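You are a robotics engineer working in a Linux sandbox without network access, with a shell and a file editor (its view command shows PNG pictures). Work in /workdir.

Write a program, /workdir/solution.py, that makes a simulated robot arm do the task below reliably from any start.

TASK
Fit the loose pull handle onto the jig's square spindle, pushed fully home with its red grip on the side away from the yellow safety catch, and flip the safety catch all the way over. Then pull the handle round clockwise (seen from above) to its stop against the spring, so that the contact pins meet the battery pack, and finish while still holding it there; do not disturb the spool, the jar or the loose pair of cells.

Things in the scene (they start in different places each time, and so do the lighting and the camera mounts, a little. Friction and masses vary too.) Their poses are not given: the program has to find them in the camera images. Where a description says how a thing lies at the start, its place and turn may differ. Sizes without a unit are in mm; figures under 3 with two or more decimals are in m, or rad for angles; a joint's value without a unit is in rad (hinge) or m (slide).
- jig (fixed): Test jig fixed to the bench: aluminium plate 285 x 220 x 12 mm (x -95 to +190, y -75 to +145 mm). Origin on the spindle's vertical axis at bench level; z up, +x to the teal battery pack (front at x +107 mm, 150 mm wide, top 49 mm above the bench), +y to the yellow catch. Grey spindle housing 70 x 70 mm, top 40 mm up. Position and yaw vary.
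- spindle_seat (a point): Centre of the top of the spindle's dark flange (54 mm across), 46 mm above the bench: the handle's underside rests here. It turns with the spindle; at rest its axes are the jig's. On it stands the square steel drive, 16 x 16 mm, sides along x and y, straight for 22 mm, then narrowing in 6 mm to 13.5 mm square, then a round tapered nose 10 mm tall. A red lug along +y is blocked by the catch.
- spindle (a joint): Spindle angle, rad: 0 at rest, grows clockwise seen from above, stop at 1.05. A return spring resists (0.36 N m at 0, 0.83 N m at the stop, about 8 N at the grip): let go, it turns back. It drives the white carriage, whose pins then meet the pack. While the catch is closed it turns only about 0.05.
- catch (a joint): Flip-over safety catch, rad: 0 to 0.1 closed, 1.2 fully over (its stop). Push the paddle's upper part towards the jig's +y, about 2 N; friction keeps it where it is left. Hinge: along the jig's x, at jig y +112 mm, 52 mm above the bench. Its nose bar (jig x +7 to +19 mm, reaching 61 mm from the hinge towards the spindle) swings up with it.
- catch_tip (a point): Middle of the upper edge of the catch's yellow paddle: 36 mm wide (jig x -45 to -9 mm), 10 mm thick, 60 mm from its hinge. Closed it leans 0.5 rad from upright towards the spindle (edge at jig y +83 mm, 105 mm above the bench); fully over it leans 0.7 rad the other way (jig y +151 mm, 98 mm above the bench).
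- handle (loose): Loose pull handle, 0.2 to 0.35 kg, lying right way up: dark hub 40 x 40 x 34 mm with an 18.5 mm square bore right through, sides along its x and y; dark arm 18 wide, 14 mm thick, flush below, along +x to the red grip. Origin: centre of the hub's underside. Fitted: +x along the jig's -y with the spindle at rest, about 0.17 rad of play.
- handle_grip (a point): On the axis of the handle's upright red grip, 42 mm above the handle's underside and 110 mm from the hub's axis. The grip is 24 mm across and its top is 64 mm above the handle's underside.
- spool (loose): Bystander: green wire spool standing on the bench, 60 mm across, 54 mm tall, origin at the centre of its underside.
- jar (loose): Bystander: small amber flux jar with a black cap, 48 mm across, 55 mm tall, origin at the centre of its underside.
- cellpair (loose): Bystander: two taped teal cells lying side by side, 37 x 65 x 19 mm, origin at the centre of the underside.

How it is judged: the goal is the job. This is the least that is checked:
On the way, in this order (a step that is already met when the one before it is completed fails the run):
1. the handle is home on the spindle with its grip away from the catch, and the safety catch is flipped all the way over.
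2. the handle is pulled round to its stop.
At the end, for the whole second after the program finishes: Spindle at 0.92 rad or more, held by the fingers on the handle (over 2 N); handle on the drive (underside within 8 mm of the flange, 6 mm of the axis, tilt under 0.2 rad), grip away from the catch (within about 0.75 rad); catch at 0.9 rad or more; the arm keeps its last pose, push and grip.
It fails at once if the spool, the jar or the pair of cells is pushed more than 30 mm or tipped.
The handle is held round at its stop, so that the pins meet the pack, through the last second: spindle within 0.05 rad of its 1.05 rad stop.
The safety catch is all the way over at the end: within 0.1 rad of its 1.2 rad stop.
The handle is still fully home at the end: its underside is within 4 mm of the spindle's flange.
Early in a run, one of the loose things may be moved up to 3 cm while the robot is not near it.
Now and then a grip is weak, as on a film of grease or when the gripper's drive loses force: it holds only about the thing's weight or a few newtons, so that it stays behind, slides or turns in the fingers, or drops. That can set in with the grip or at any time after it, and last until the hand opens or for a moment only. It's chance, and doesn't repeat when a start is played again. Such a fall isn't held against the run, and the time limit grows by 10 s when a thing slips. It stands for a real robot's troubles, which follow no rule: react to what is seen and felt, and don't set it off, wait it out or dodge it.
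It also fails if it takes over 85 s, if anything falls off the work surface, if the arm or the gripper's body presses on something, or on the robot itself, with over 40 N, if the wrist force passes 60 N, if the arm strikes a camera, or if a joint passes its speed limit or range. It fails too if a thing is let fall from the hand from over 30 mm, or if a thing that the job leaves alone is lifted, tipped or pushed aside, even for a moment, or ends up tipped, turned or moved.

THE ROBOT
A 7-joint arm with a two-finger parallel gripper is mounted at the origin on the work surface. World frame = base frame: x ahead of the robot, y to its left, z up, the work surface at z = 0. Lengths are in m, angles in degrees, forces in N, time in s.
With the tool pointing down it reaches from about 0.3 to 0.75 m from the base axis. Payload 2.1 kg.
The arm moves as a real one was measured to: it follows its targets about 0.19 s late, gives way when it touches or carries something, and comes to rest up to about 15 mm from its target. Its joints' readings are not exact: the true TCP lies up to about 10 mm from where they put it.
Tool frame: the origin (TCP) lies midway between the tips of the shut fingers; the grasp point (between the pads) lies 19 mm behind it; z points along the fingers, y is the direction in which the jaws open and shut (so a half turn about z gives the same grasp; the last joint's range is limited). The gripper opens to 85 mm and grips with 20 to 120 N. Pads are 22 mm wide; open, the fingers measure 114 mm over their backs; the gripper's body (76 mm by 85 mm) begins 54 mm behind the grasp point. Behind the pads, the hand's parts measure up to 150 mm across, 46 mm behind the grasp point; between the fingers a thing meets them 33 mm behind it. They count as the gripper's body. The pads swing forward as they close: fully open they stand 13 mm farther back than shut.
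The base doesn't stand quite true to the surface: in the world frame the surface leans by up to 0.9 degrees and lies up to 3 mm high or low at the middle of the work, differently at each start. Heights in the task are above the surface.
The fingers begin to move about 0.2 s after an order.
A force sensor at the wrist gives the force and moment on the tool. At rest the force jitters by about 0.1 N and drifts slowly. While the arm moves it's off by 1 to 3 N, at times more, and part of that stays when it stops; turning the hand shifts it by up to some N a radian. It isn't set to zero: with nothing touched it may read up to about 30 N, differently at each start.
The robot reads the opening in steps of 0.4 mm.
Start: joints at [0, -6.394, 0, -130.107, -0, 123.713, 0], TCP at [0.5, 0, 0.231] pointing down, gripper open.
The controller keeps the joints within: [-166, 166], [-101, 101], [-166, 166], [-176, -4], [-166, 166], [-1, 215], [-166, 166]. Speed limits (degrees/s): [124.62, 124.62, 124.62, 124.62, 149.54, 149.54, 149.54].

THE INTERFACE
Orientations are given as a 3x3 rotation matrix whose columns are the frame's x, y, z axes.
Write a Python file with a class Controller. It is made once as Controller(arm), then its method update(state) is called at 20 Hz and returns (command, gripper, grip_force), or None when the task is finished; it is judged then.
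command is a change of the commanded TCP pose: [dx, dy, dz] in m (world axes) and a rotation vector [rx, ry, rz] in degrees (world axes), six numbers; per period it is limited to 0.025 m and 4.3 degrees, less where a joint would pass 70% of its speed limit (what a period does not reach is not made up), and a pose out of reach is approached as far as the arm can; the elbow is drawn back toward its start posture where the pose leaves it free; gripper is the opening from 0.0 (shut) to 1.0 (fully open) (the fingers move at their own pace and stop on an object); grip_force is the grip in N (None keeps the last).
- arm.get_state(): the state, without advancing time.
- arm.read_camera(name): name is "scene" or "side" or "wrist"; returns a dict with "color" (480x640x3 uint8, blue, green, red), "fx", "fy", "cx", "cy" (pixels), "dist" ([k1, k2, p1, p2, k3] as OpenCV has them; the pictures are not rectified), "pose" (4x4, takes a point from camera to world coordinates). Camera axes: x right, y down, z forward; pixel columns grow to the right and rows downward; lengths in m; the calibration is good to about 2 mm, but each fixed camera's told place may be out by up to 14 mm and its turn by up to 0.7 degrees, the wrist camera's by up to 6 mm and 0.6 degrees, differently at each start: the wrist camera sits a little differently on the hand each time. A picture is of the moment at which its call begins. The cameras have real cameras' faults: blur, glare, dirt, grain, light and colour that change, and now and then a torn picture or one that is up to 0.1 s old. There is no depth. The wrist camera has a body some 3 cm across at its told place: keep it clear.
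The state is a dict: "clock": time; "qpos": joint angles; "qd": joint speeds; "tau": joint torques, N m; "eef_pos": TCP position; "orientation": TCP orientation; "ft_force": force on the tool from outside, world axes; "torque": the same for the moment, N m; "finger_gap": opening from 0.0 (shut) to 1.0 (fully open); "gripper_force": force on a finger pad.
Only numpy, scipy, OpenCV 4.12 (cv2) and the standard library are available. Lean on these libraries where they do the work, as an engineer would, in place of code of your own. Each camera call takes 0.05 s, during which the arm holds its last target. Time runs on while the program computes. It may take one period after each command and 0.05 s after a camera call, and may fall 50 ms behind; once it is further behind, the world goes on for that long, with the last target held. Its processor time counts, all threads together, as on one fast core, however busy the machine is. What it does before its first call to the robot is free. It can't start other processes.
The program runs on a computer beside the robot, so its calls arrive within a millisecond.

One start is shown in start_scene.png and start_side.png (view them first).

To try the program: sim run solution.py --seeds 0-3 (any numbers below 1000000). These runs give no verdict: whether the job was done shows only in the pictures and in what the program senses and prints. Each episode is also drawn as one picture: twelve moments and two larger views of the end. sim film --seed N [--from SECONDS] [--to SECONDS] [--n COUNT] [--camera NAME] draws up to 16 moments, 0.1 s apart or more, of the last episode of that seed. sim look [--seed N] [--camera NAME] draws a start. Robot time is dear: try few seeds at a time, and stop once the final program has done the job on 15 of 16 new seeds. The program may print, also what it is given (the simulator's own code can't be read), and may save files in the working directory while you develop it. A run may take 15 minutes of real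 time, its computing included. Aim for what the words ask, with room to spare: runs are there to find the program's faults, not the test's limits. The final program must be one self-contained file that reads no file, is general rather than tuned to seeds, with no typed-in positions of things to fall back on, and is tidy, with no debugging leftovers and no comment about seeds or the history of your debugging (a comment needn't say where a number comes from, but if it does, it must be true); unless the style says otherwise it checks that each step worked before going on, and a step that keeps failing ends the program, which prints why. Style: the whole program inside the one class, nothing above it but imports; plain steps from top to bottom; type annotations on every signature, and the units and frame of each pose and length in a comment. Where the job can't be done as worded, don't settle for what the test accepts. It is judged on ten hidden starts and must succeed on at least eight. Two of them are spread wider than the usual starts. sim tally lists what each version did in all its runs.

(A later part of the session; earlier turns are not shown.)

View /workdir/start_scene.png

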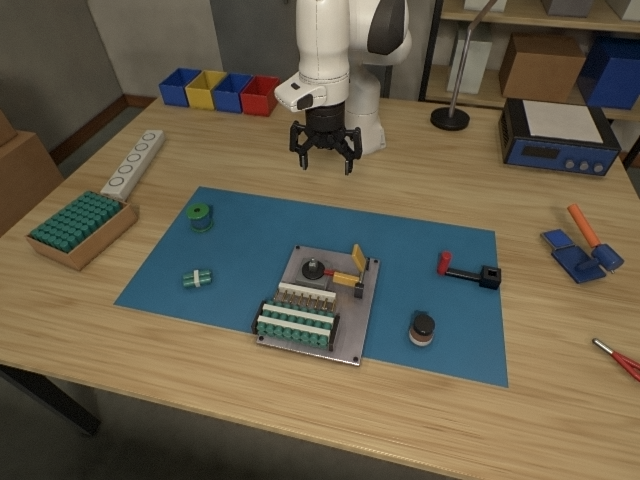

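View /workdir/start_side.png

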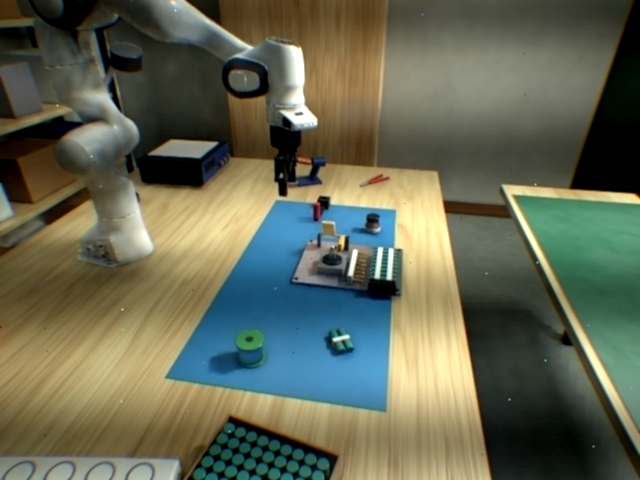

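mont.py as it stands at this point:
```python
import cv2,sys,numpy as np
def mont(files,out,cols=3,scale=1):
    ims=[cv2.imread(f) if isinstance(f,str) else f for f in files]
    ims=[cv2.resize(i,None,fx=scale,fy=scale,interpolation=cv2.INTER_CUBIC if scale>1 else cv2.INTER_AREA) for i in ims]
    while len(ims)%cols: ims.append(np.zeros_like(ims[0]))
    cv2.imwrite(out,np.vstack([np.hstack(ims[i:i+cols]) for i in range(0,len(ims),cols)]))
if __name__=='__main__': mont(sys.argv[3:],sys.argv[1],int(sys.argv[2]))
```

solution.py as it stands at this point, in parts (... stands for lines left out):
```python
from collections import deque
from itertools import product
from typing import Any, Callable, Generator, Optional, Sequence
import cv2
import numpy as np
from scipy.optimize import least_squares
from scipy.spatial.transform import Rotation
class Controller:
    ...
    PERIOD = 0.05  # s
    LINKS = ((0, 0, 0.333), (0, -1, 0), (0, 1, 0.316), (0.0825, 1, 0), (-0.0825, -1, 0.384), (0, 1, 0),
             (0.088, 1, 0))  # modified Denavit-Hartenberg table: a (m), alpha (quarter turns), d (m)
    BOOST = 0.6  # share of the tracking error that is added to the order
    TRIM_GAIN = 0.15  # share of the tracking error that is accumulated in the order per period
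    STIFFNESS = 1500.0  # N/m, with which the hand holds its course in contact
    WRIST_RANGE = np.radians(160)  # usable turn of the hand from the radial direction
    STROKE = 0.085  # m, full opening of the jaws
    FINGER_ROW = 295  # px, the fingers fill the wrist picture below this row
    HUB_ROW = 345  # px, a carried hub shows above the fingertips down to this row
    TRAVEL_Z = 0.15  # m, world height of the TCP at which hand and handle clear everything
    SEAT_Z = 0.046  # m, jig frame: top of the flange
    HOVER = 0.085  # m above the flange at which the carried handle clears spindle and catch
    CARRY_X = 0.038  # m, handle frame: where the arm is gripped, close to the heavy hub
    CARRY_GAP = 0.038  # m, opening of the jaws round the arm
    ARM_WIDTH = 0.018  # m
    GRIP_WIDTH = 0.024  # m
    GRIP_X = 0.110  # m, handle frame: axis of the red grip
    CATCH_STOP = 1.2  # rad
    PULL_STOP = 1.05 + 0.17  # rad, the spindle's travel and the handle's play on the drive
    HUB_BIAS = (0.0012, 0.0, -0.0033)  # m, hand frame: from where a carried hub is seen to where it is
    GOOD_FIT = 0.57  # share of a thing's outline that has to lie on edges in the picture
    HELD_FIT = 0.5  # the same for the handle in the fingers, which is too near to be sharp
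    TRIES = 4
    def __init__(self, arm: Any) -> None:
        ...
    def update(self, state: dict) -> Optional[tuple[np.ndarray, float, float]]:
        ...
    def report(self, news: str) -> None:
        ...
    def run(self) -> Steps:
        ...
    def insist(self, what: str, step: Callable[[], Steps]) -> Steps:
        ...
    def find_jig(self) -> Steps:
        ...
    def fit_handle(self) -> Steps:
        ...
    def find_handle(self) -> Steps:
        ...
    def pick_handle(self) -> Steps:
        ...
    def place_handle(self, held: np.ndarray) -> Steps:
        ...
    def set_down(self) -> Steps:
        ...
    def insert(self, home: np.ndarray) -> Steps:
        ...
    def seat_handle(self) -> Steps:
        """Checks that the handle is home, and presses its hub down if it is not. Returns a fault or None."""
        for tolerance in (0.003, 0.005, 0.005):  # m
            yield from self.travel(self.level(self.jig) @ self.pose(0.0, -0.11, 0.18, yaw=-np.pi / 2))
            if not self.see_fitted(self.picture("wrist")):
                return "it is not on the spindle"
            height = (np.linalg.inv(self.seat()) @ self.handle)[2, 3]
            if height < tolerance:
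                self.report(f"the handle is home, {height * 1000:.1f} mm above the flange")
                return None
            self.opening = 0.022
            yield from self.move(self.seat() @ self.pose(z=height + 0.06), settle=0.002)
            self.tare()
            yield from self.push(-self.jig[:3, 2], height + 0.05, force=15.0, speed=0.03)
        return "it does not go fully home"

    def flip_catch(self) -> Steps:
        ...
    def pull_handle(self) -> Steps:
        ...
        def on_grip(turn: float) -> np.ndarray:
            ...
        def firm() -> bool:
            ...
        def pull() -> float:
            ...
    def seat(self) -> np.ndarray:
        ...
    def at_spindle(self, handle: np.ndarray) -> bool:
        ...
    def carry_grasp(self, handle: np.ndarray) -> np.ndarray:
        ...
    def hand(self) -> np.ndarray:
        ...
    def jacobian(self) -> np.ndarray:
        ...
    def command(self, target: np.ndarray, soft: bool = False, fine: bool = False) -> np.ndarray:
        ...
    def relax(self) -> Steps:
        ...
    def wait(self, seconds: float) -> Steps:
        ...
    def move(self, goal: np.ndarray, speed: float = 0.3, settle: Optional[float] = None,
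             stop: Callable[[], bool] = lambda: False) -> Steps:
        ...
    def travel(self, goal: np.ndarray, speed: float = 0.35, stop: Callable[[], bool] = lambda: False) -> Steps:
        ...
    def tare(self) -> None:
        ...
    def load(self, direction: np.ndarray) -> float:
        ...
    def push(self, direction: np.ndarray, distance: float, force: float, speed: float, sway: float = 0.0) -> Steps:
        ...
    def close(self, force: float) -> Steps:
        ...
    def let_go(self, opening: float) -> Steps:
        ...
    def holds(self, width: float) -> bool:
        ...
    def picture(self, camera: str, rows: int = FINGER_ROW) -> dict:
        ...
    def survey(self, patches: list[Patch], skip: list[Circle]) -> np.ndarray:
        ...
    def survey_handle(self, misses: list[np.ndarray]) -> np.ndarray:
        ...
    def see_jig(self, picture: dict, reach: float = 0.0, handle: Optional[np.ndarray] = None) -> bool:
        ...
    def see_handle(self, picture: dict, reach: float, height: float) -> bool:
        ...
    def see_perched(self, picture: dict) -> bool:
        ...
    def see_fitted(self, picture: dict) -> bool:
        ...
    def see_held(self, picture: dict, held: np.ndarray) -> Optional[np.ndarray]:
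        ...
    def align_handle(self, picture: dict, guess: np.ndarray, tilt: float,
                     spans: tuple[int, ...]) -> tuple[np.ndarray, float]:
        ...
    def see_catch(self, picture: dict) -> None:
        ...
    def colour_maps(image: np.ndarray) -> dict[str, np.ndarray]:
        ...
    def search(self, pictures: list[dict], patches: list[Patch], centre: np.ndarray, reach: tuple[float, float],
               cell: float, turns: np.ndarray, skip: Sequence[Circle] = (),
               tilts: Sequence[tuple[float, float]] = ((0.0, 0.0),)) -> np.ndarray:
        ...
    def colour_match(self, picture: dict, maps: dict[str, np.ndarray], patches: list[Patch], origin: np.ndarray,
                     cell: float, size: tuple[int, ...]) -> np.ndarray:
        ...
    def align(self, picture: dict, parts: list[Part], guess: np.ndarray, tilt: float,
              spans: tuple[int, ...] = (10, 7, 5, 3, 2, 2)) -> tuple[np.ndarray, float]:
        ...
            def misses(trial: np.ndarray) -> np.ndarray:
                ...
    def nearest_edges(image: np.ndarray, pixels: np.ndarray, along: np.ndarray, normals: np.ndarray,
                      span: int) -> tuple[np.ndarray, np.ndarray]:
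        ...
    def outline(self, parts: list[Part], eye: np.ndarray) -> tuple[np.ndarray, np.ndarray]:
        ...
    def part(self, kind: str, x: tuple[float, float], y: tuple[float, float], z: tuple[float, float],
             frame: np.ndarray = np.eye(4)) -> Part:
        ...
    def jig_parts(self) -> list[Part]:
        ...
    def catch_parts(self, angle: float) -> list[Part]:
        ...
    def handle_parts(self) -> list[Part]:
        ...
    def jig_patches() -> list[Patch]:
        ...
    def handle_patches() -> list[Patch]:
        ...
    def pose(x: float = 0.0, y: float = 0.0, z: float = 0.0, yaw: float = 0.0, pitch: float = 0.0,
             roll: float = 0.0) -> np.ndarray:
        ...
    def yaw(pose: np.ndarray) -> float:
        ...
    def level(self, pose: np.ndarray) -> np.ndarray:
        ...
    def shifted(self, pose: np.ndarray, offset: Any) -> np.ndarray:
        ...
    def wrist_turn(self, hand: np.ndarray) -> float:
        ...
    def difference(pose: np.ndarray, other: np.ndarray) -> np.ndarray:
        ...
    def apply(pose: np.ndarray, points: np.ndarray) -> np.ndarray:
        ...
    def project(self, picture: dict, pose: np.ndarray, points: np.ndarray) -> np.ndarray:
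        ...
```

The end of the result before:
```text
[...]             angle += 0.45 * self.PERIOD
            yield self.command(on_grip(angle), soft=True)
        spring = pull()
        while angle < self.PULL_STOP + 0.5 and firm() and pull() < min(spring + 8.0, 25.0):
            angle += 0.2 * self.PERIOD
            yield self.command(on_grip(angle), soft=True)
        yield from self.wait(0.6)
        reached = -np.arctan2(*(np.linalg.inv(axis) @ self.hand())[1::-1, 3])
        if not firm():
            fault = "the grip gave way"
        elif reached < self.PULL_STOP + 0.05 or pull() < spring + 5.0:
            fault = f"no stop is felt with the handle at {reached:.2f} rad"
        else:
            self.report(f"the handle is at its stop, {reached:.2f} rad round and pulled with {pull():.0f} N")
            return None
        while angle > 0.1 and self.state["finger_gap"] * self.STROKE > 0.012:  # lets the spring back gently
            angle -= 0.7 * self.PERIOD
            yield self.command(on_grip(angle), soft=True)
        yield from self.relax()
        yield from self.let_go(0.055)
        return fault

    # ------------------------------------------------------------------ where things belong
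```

```bash
cd /workdir && sed -i 's/for tolerance in (0.003, 0.005, 0.005)/for tolerance in (0.003, 0.004, 0.004)/' solution.py && md5sum solution.py && sim run solution.py --seeds 200-203 | tee -a final.txt
```

```text
f9e9c201ccd7001e537355f28ab1781d  solution.py
seed 200: ran (42.35 s, 0.7 s of it while the program computed)
  peaks (forces smoothed over 0.04 s; joint_speed as a share of its limit): {'wrist_N': 14.43, 'joint_speed': 0.52}
  printed:
    23.4 s: the handle is home, 0.4 mm above the flange.
    29.9 s: the catch is over, at 1.20 rad.
    41.0 s: the handle is at its stop, 1.44 rad round and pulled with 12 N.
    41.0 s: done.
seed 201: ran (49.47 s, 0.42 s of it while the program computed)
  peaks (forces smoothed over 0.04 s; joint_speed as a share of its limit): {'wrist_N': 18.28, 'joint_speed': 0.54}
  printed:
    29.8 s: the handle is home, 0.6 mm above the flange.
    36.3 s: the catch is over, at 1.20 rad.
    48.2 s: the handle is at its stop, 1.44 rad round and pulled with 16 N.
    48.2 s: done.
seed 202: ran (40.01 s, 0.31 s of it while the program computed)
  peaks (forces smoothed over 0.04 s; joint_speed as a share of its limit): {'wrist_N': 15.87, 'joint_speed': 0.7}
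  printed:
    21.6 s: the handle is home, 1.4 mm above the flange.
    28.0 s: the catch is over, at 1.22 rad.
    38.7 s: the handle is at its stop, 1.38 rad round and pulled with 14 N.
    38.7 s: done.
seed 203: ran (47.52 s, 0.57 s of it while the program computed)
  peaks (forces smoothed over 0.04 s; joint_speed as a share of its limit): {'wrist_N': 14.44, 'joint_speed': 0.52}
  printed:
    28.3 s: the handle is home, 0.5 mm above the flange.
    34.4 s: the catch is over, at 1.18 rad.
    46.2 s: the handle is at its stop, 1.43 rad round and pulled with 13 N.
    46.2 s: done.
seed 200 drawn, picture: /workdir/pics/film_29_200.png
seed 201 drawn, picture: /workdir/pics/film_29_201.png
seed 202 drawn, picture: /workdir/pics/film_29_202.png
seed 203 drawn, picture: /workdir/pics/film_29_203.png
4 run
```

View /workdir/pics/film_29_202.png

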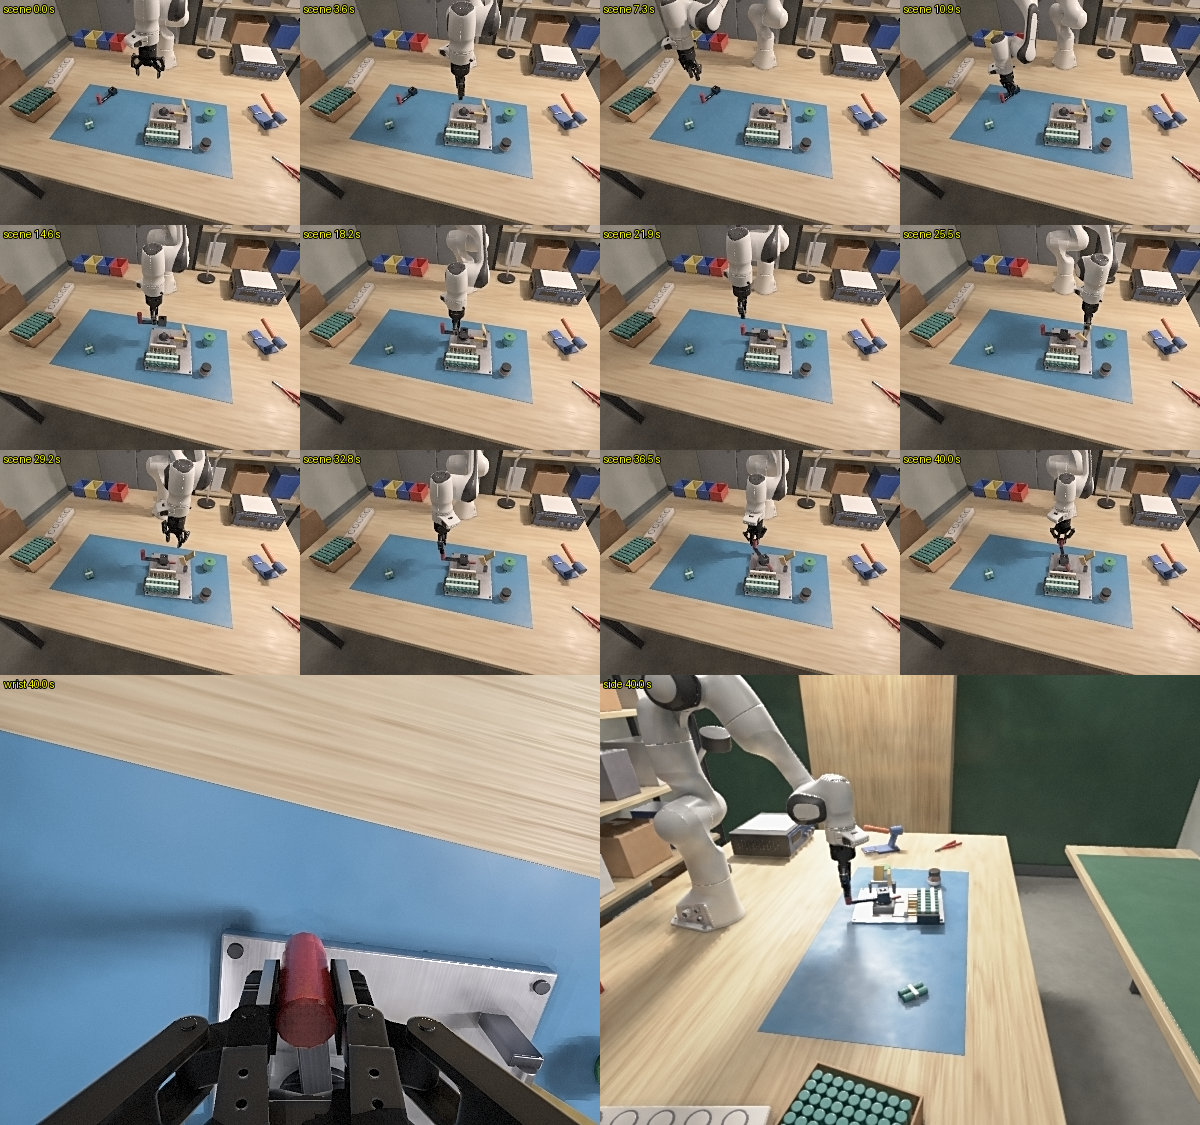

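```bash
cd /workdir && sim run solution.py --seeds 204-209 | tee -a final.txt
```

```text
seed 204: ran (42.42 s, 0.82 s of it while the program computed)
  peaks (forces smoothed over 0.04 s; joint_speed as a share of its limit): {'wrist_N': 16.28, 'joint_speed': 0.55}
  printed:
    23.0 s: the handle is home, 0.2 mm above the flange.
    29.4 s: the catch is over, at 1.22 rad.
    41.1 s: the handle is at its stop, 1.45 rad round and pulled with 13 N.
    41.1 s: done.
seed 205: ran (50.29 s, 0.54 s of it while the program computed)
  peaks (forces smoothed over 0.04 s; joint_speed as a share of its limit): {'wrist_N': 16.01, 'joint_speed': 0.52}
  printed:
    30.7 s: the handle is home, -0.3 mm above the flange.
    37.2 s: the catch is over, at 1.20 rad.
    49.0 s: the handle is at its stop, 1.41 rad round and pulled with 13 N.
    49.0 s: done.
seed 206: ran (50.68 s, 0.38 s of it while the program computed)
  peaks (forces smoothed over 0.04 s; joint_speed as a share of its limit): {'wrist_N': 20.65, 'joint_speed': 0.62}
  printed:
    32.1 s: the handle is home, 0.2 mm above the flange.
    38.5 s: the catch is over, at 1.18 rad.
    49.4 s: the handle is at its stop, 1.44 rad round and pulled with 11 N.
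    49.4 s: done.
seed 207: ran (42.21 s, 0.61 s of it while the program computed)
  peaks (forces smoothed over 0.04 s; joint_speed as a share of its limit): {'wrist_N': 14.57, 'joint_speed': 0.53}
  printed:
    22.8 s: the handle is home, 0.5 mm above the flange.
    29.4 s: the catch is over, at 1.20 rad.
    40.9 s: the handle is at its stop, 1.44 rad round and pulled with 14 N.
    40.9 s: done.
seed 208: ran (43.7 s, 0.7 s of it while the program computed)
  peaks (forces smoothed over 0.04 s; joint_speed as a share of its limit): {'wrist_N': 15.36, 'joint_speed': 0.67}
  printed:
    24.6 s: the handle is home, -0.5 mm above the flange.
    30.9 s: the catch is over, at 1.20 rad.
    42.4 s: the handle is at its stop, 1.44 rad round and pulled with 14 N.
    42.4 s: done.
seed 209: ran (45.58 s, 0.47 s of it while the program computed)
  peaks (forces smoothed over 0.04 s; joint_speed as a share of its limit): {'wrist_N': 17.74, 'joint_speed': 0.67}
  printed:
    25.6 s: the handle is home, -0.1 mm above the flange.
    32.1 s: the catch is over, at 1.20 rad.
    44.3 s: the handle is at its stop, 1.44 rad round and pulled with 13 N.
    44.3 s: done.
seed 204 drawn, picture: /workdir/pics/film_35_204.png
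seed 205 drawn, picture: /workdir/pics/film_35_205.png
seed 206 drawn, picture: /workdir/pics/film_35_206.png
seed 207 drawn, picture: /workdir/pics/film_35_207.png
seed 208 drawn, picture: /workdir/pics/film_35_208.png
seed 209 drawn, picture: /workdir/pics/film_35_209.png
6 run
```

```bash
cd /workdir && sim run solution.py --seeds 210-215 | tee -a final.txt; sim tally
```

```text
seed 210: ran (45.26 s, 0.61 s of it while the program computed)
  peaks (forces smoothed over 0.04 s; joint_speed as a share of its limit): {'wrist_N': 14.67, 'joint_speed': 0.58}
  printed:
    25.1 s: the handle is home, 0.6 mm above the flange.
    31.7 s: the catch is over, at 1.18 rad.
    44.0 s: the handle is at its stop, 1.44 rad round and pulled with 14 N.
    44.0 s: done.
seed 211: ran (48.27 s, 0.47 s of it while the program computed)
  peaks (forces smoothed over 0.04 s; joint_speed as a share of its limit): {'wrist_N': 15.34, 'joint_speed': 0.61}
  printed:
    27.9 s: the handle is home, -0.0 mm above the flange.
    34.4 s: the catch is over, at 1.18 rad.
    47.0 s: the handle is at its stop, 1.45 rad round and pulled with 14 N.
    47.0 s: done.
seed 212: ran (42.81 s, 0.61 s of it while the program computed)
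  peaks (forces smoothed over 0.04 s; joint_speed as a share of its limit): {'wrist_N': 17.92, 'joint_speed': 0.56}
  printed:
    22.8 s: the handle is home, 2.1 mm above the flange.
    29.4 s: the catch is over, at 1.22 rad.
    41.5 s: the handle is at its stop, 1.44 rad round and pulled with 17 N.
    41.5 s: done.
seed 213: ran (47.4 s, 0.6 s of it while the program computed)
  peaks (forces smoothed over 0.04 s; joint_speed as a share of its limit): {'wrist_N': 18.69, 'joint_speed': 0.52}
  printed:
    22.1 s: the handle is home, 0.3 mm above the flange.
    28.7 s: the catch is over, at 1.18 rad.
    37.0 s: could not pull the handle to its stop: the grip gave way.
    46.1 s: the handle is at its stop, 1.39 rad round and pulled with 15 N.
    46.1 s: done.
seed 214: ran (43.61 s, 0.56 s of it while the program computed)
  peaks (forces smoothed over 0.04 s; joint_speed as a share of its limit): {'wrist_N': 16.03, 'joint_speed': 0.62}
  printed:
    23.8 s: the handle is home, 1.0 mm above the flange.
    30.5 s: the catch is over, at 1.20 rad.
    42.3 s: the handle is at its stop, 1.48 rad round and pulled with 11 N.
    42.3 s: done.
seed 215: ran (42.07 s, 0.62 s of it while the program computed)
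  peaks (forces smoothed over 0.04 s; joint_speed as a share of its limit): {'wrist_N': 15.04, 'joint_speed': 0.52}
  printed:
    22.3 s: the handle is home, 0.7 mm above the flange.
    28.8 s: the catch is over, at 1.22 rad.
    40.8 s: the handle is at its stop, 1.42 rad round and pulled with 12 N.
    40.8 s: done.
seed 210 drawn, picture: /workdir/pics/film_41_210.png
seed 211 drawn, picture: /workdir/pics/film_41_211.png
seed 212 drawn, picture: /workdir/pics/film_41_212.png
seed 213 drawn, picture: /workdir/pics/film_41_213.png
seed 214 drawn, picture: /workdir/pics/film_41_214.png
seed 215 drawn, picture: /workdir/pics/film_41_215.png
6 run
versions 1-2: 2 runs
version 3, dev.py: 1 runs, on seeds 0; peak wrist force 22 N, highest fall 0 mm, largest shift of a thing to be left alone 0 mm
version 4, dev.py: 1 runs, on seeds 0; peak wrist force 17 N, highest fall 7 mm, largest shift of a thing to be left alone 0 mm
version 5, dev.py: 4 runs, on seeds 1-4; peak wrist force 21 N, highest fall 0 mm, largest shift of a thing to be left alone 0 mm
version 6, dev.py: 4 runs, on seeds 5-8; peak wrist force 30 N, highest fall 4 mm, largest shift of a thing to be left alone 0 mm
version 7, dev.py: 4 runs, on seeds 8-11; peak wrist force 78 N, highest fall 0 mm, largest shift of a thing to be left alone 0 mm
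version 8, dev.py: 4 runs, on seeds 10-13; peak wrist force 16 N, highest fall 0 mm, largest shift of a thing to be left alone 0 mm
version 9, dev.py: 1 runs, on seeds 14; peak wrist force 9 N, highest fall 44 mm, largest shift of a thing to be left alone 0 mm
version 10, dev.py: 1 runs, on seeds 15; peak wrist force 10 N, highest fall 36 mm, largest shift of a thing to be left alone 0 mm
version 11, dev.py: 1 runs, on seeds 15; peak wrist force 15 N, highest fall 35 mm, largest shift of a thing to be left alone 0 mm
version 12, dev.py: 1 runs, on seeds 16; peak wrist force 12 N, highest fall 5 mm, largest shift of a thing to be left alone 0 mm
version 13, dev.py: 1 runs, on seeds 17; peak wrist force 18 N, highest fall 0 mm, largest shift of a thing to be left alone 0 mm
version 14, solution.py as it stands: 16 runs, on seeds 200-215; peak wrist force 21 N, highest fall 0 mm, largest shift of a thing to be left alone 0 mm
```

```bash
cd /workdir && python3 - <<'P'
import glob,cv2,numpy as np
from mont import mont
ims=[];f=lambda n:cv2.imread(glob.glob('pics/film_*_%d.png'%n)[0])
for n in range(200,216):
    im=f(n)[675:,600:];c=cv2.resize(im[160:310,200:420],None,fx=2.2,fy=2.2,interpolation=cv2.INTER_CUBIC);cv2.putText(c,str(n),(5,25),0,.8,(0,0,255),2);ims.append(c)
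mont(ims,'m.png',4)
mont([f(n)[:675] for n in (201,205,206,213)],'m2.png',2,.8)
P
md5sum solution.py; sim film --seed 213 --from 33.5 --to 38.5 --n 12 --camera side
```

View /workdir/m.png

View /workdir/m2.png

```text
f9e9c201ccd7001e537355f28ab1781d  solution.py
picture: /workdir/pics/part_0_213.png
```

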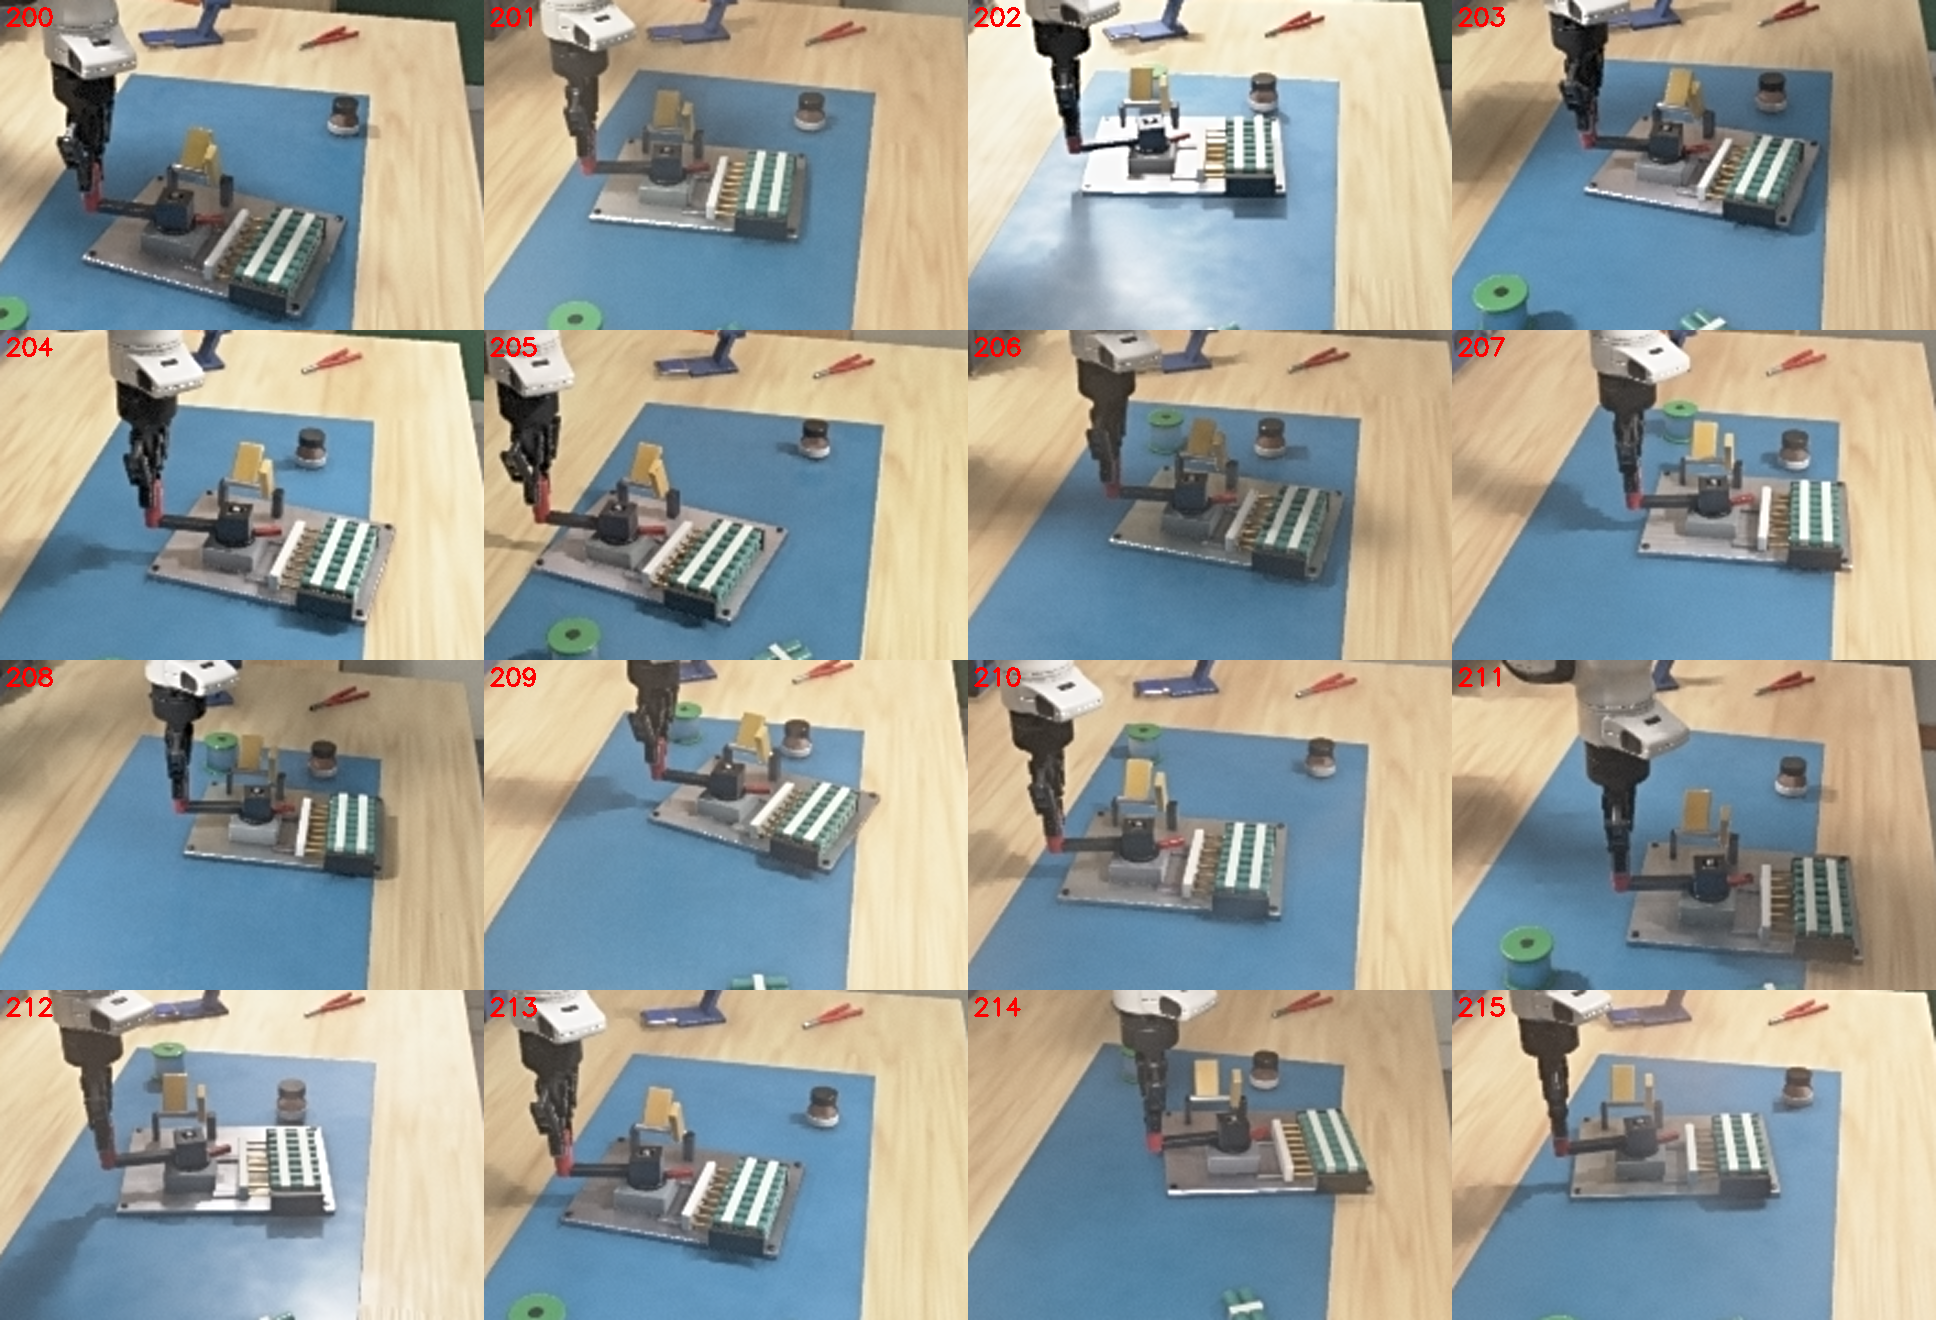

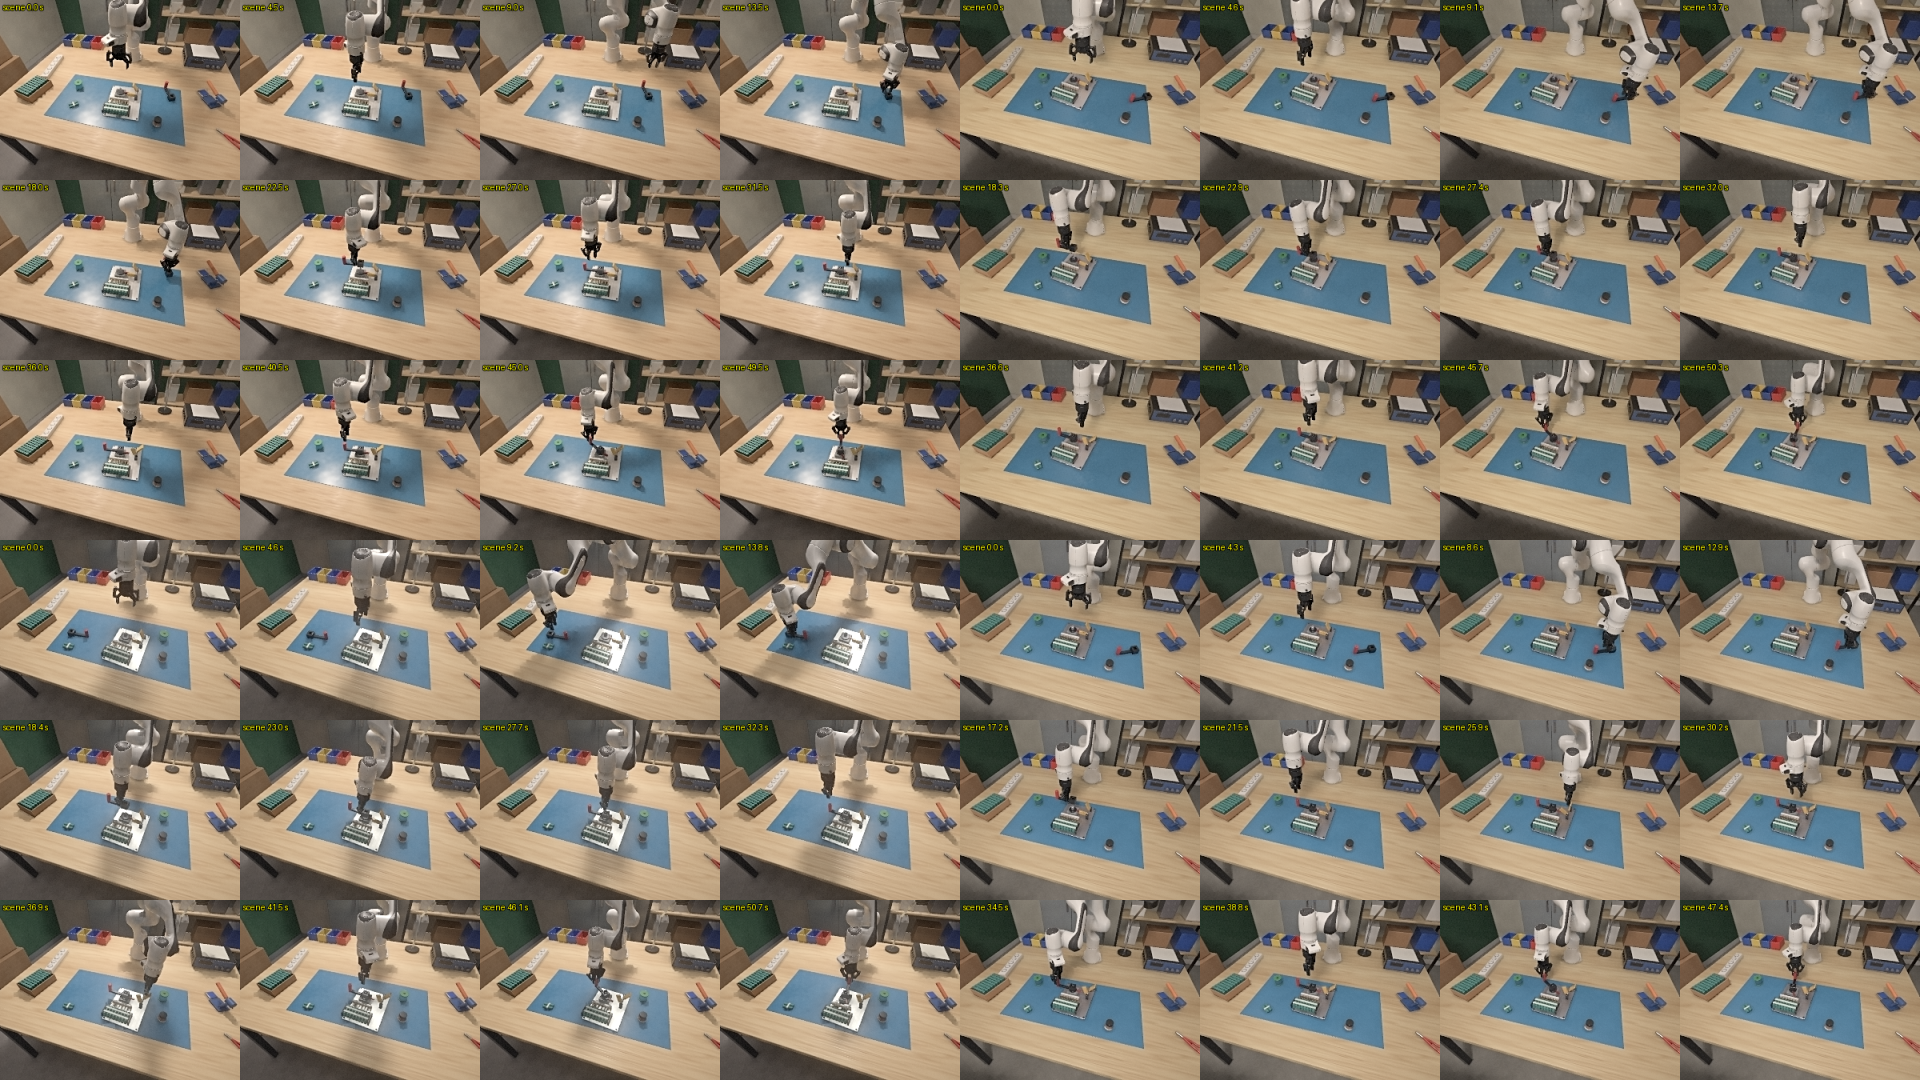

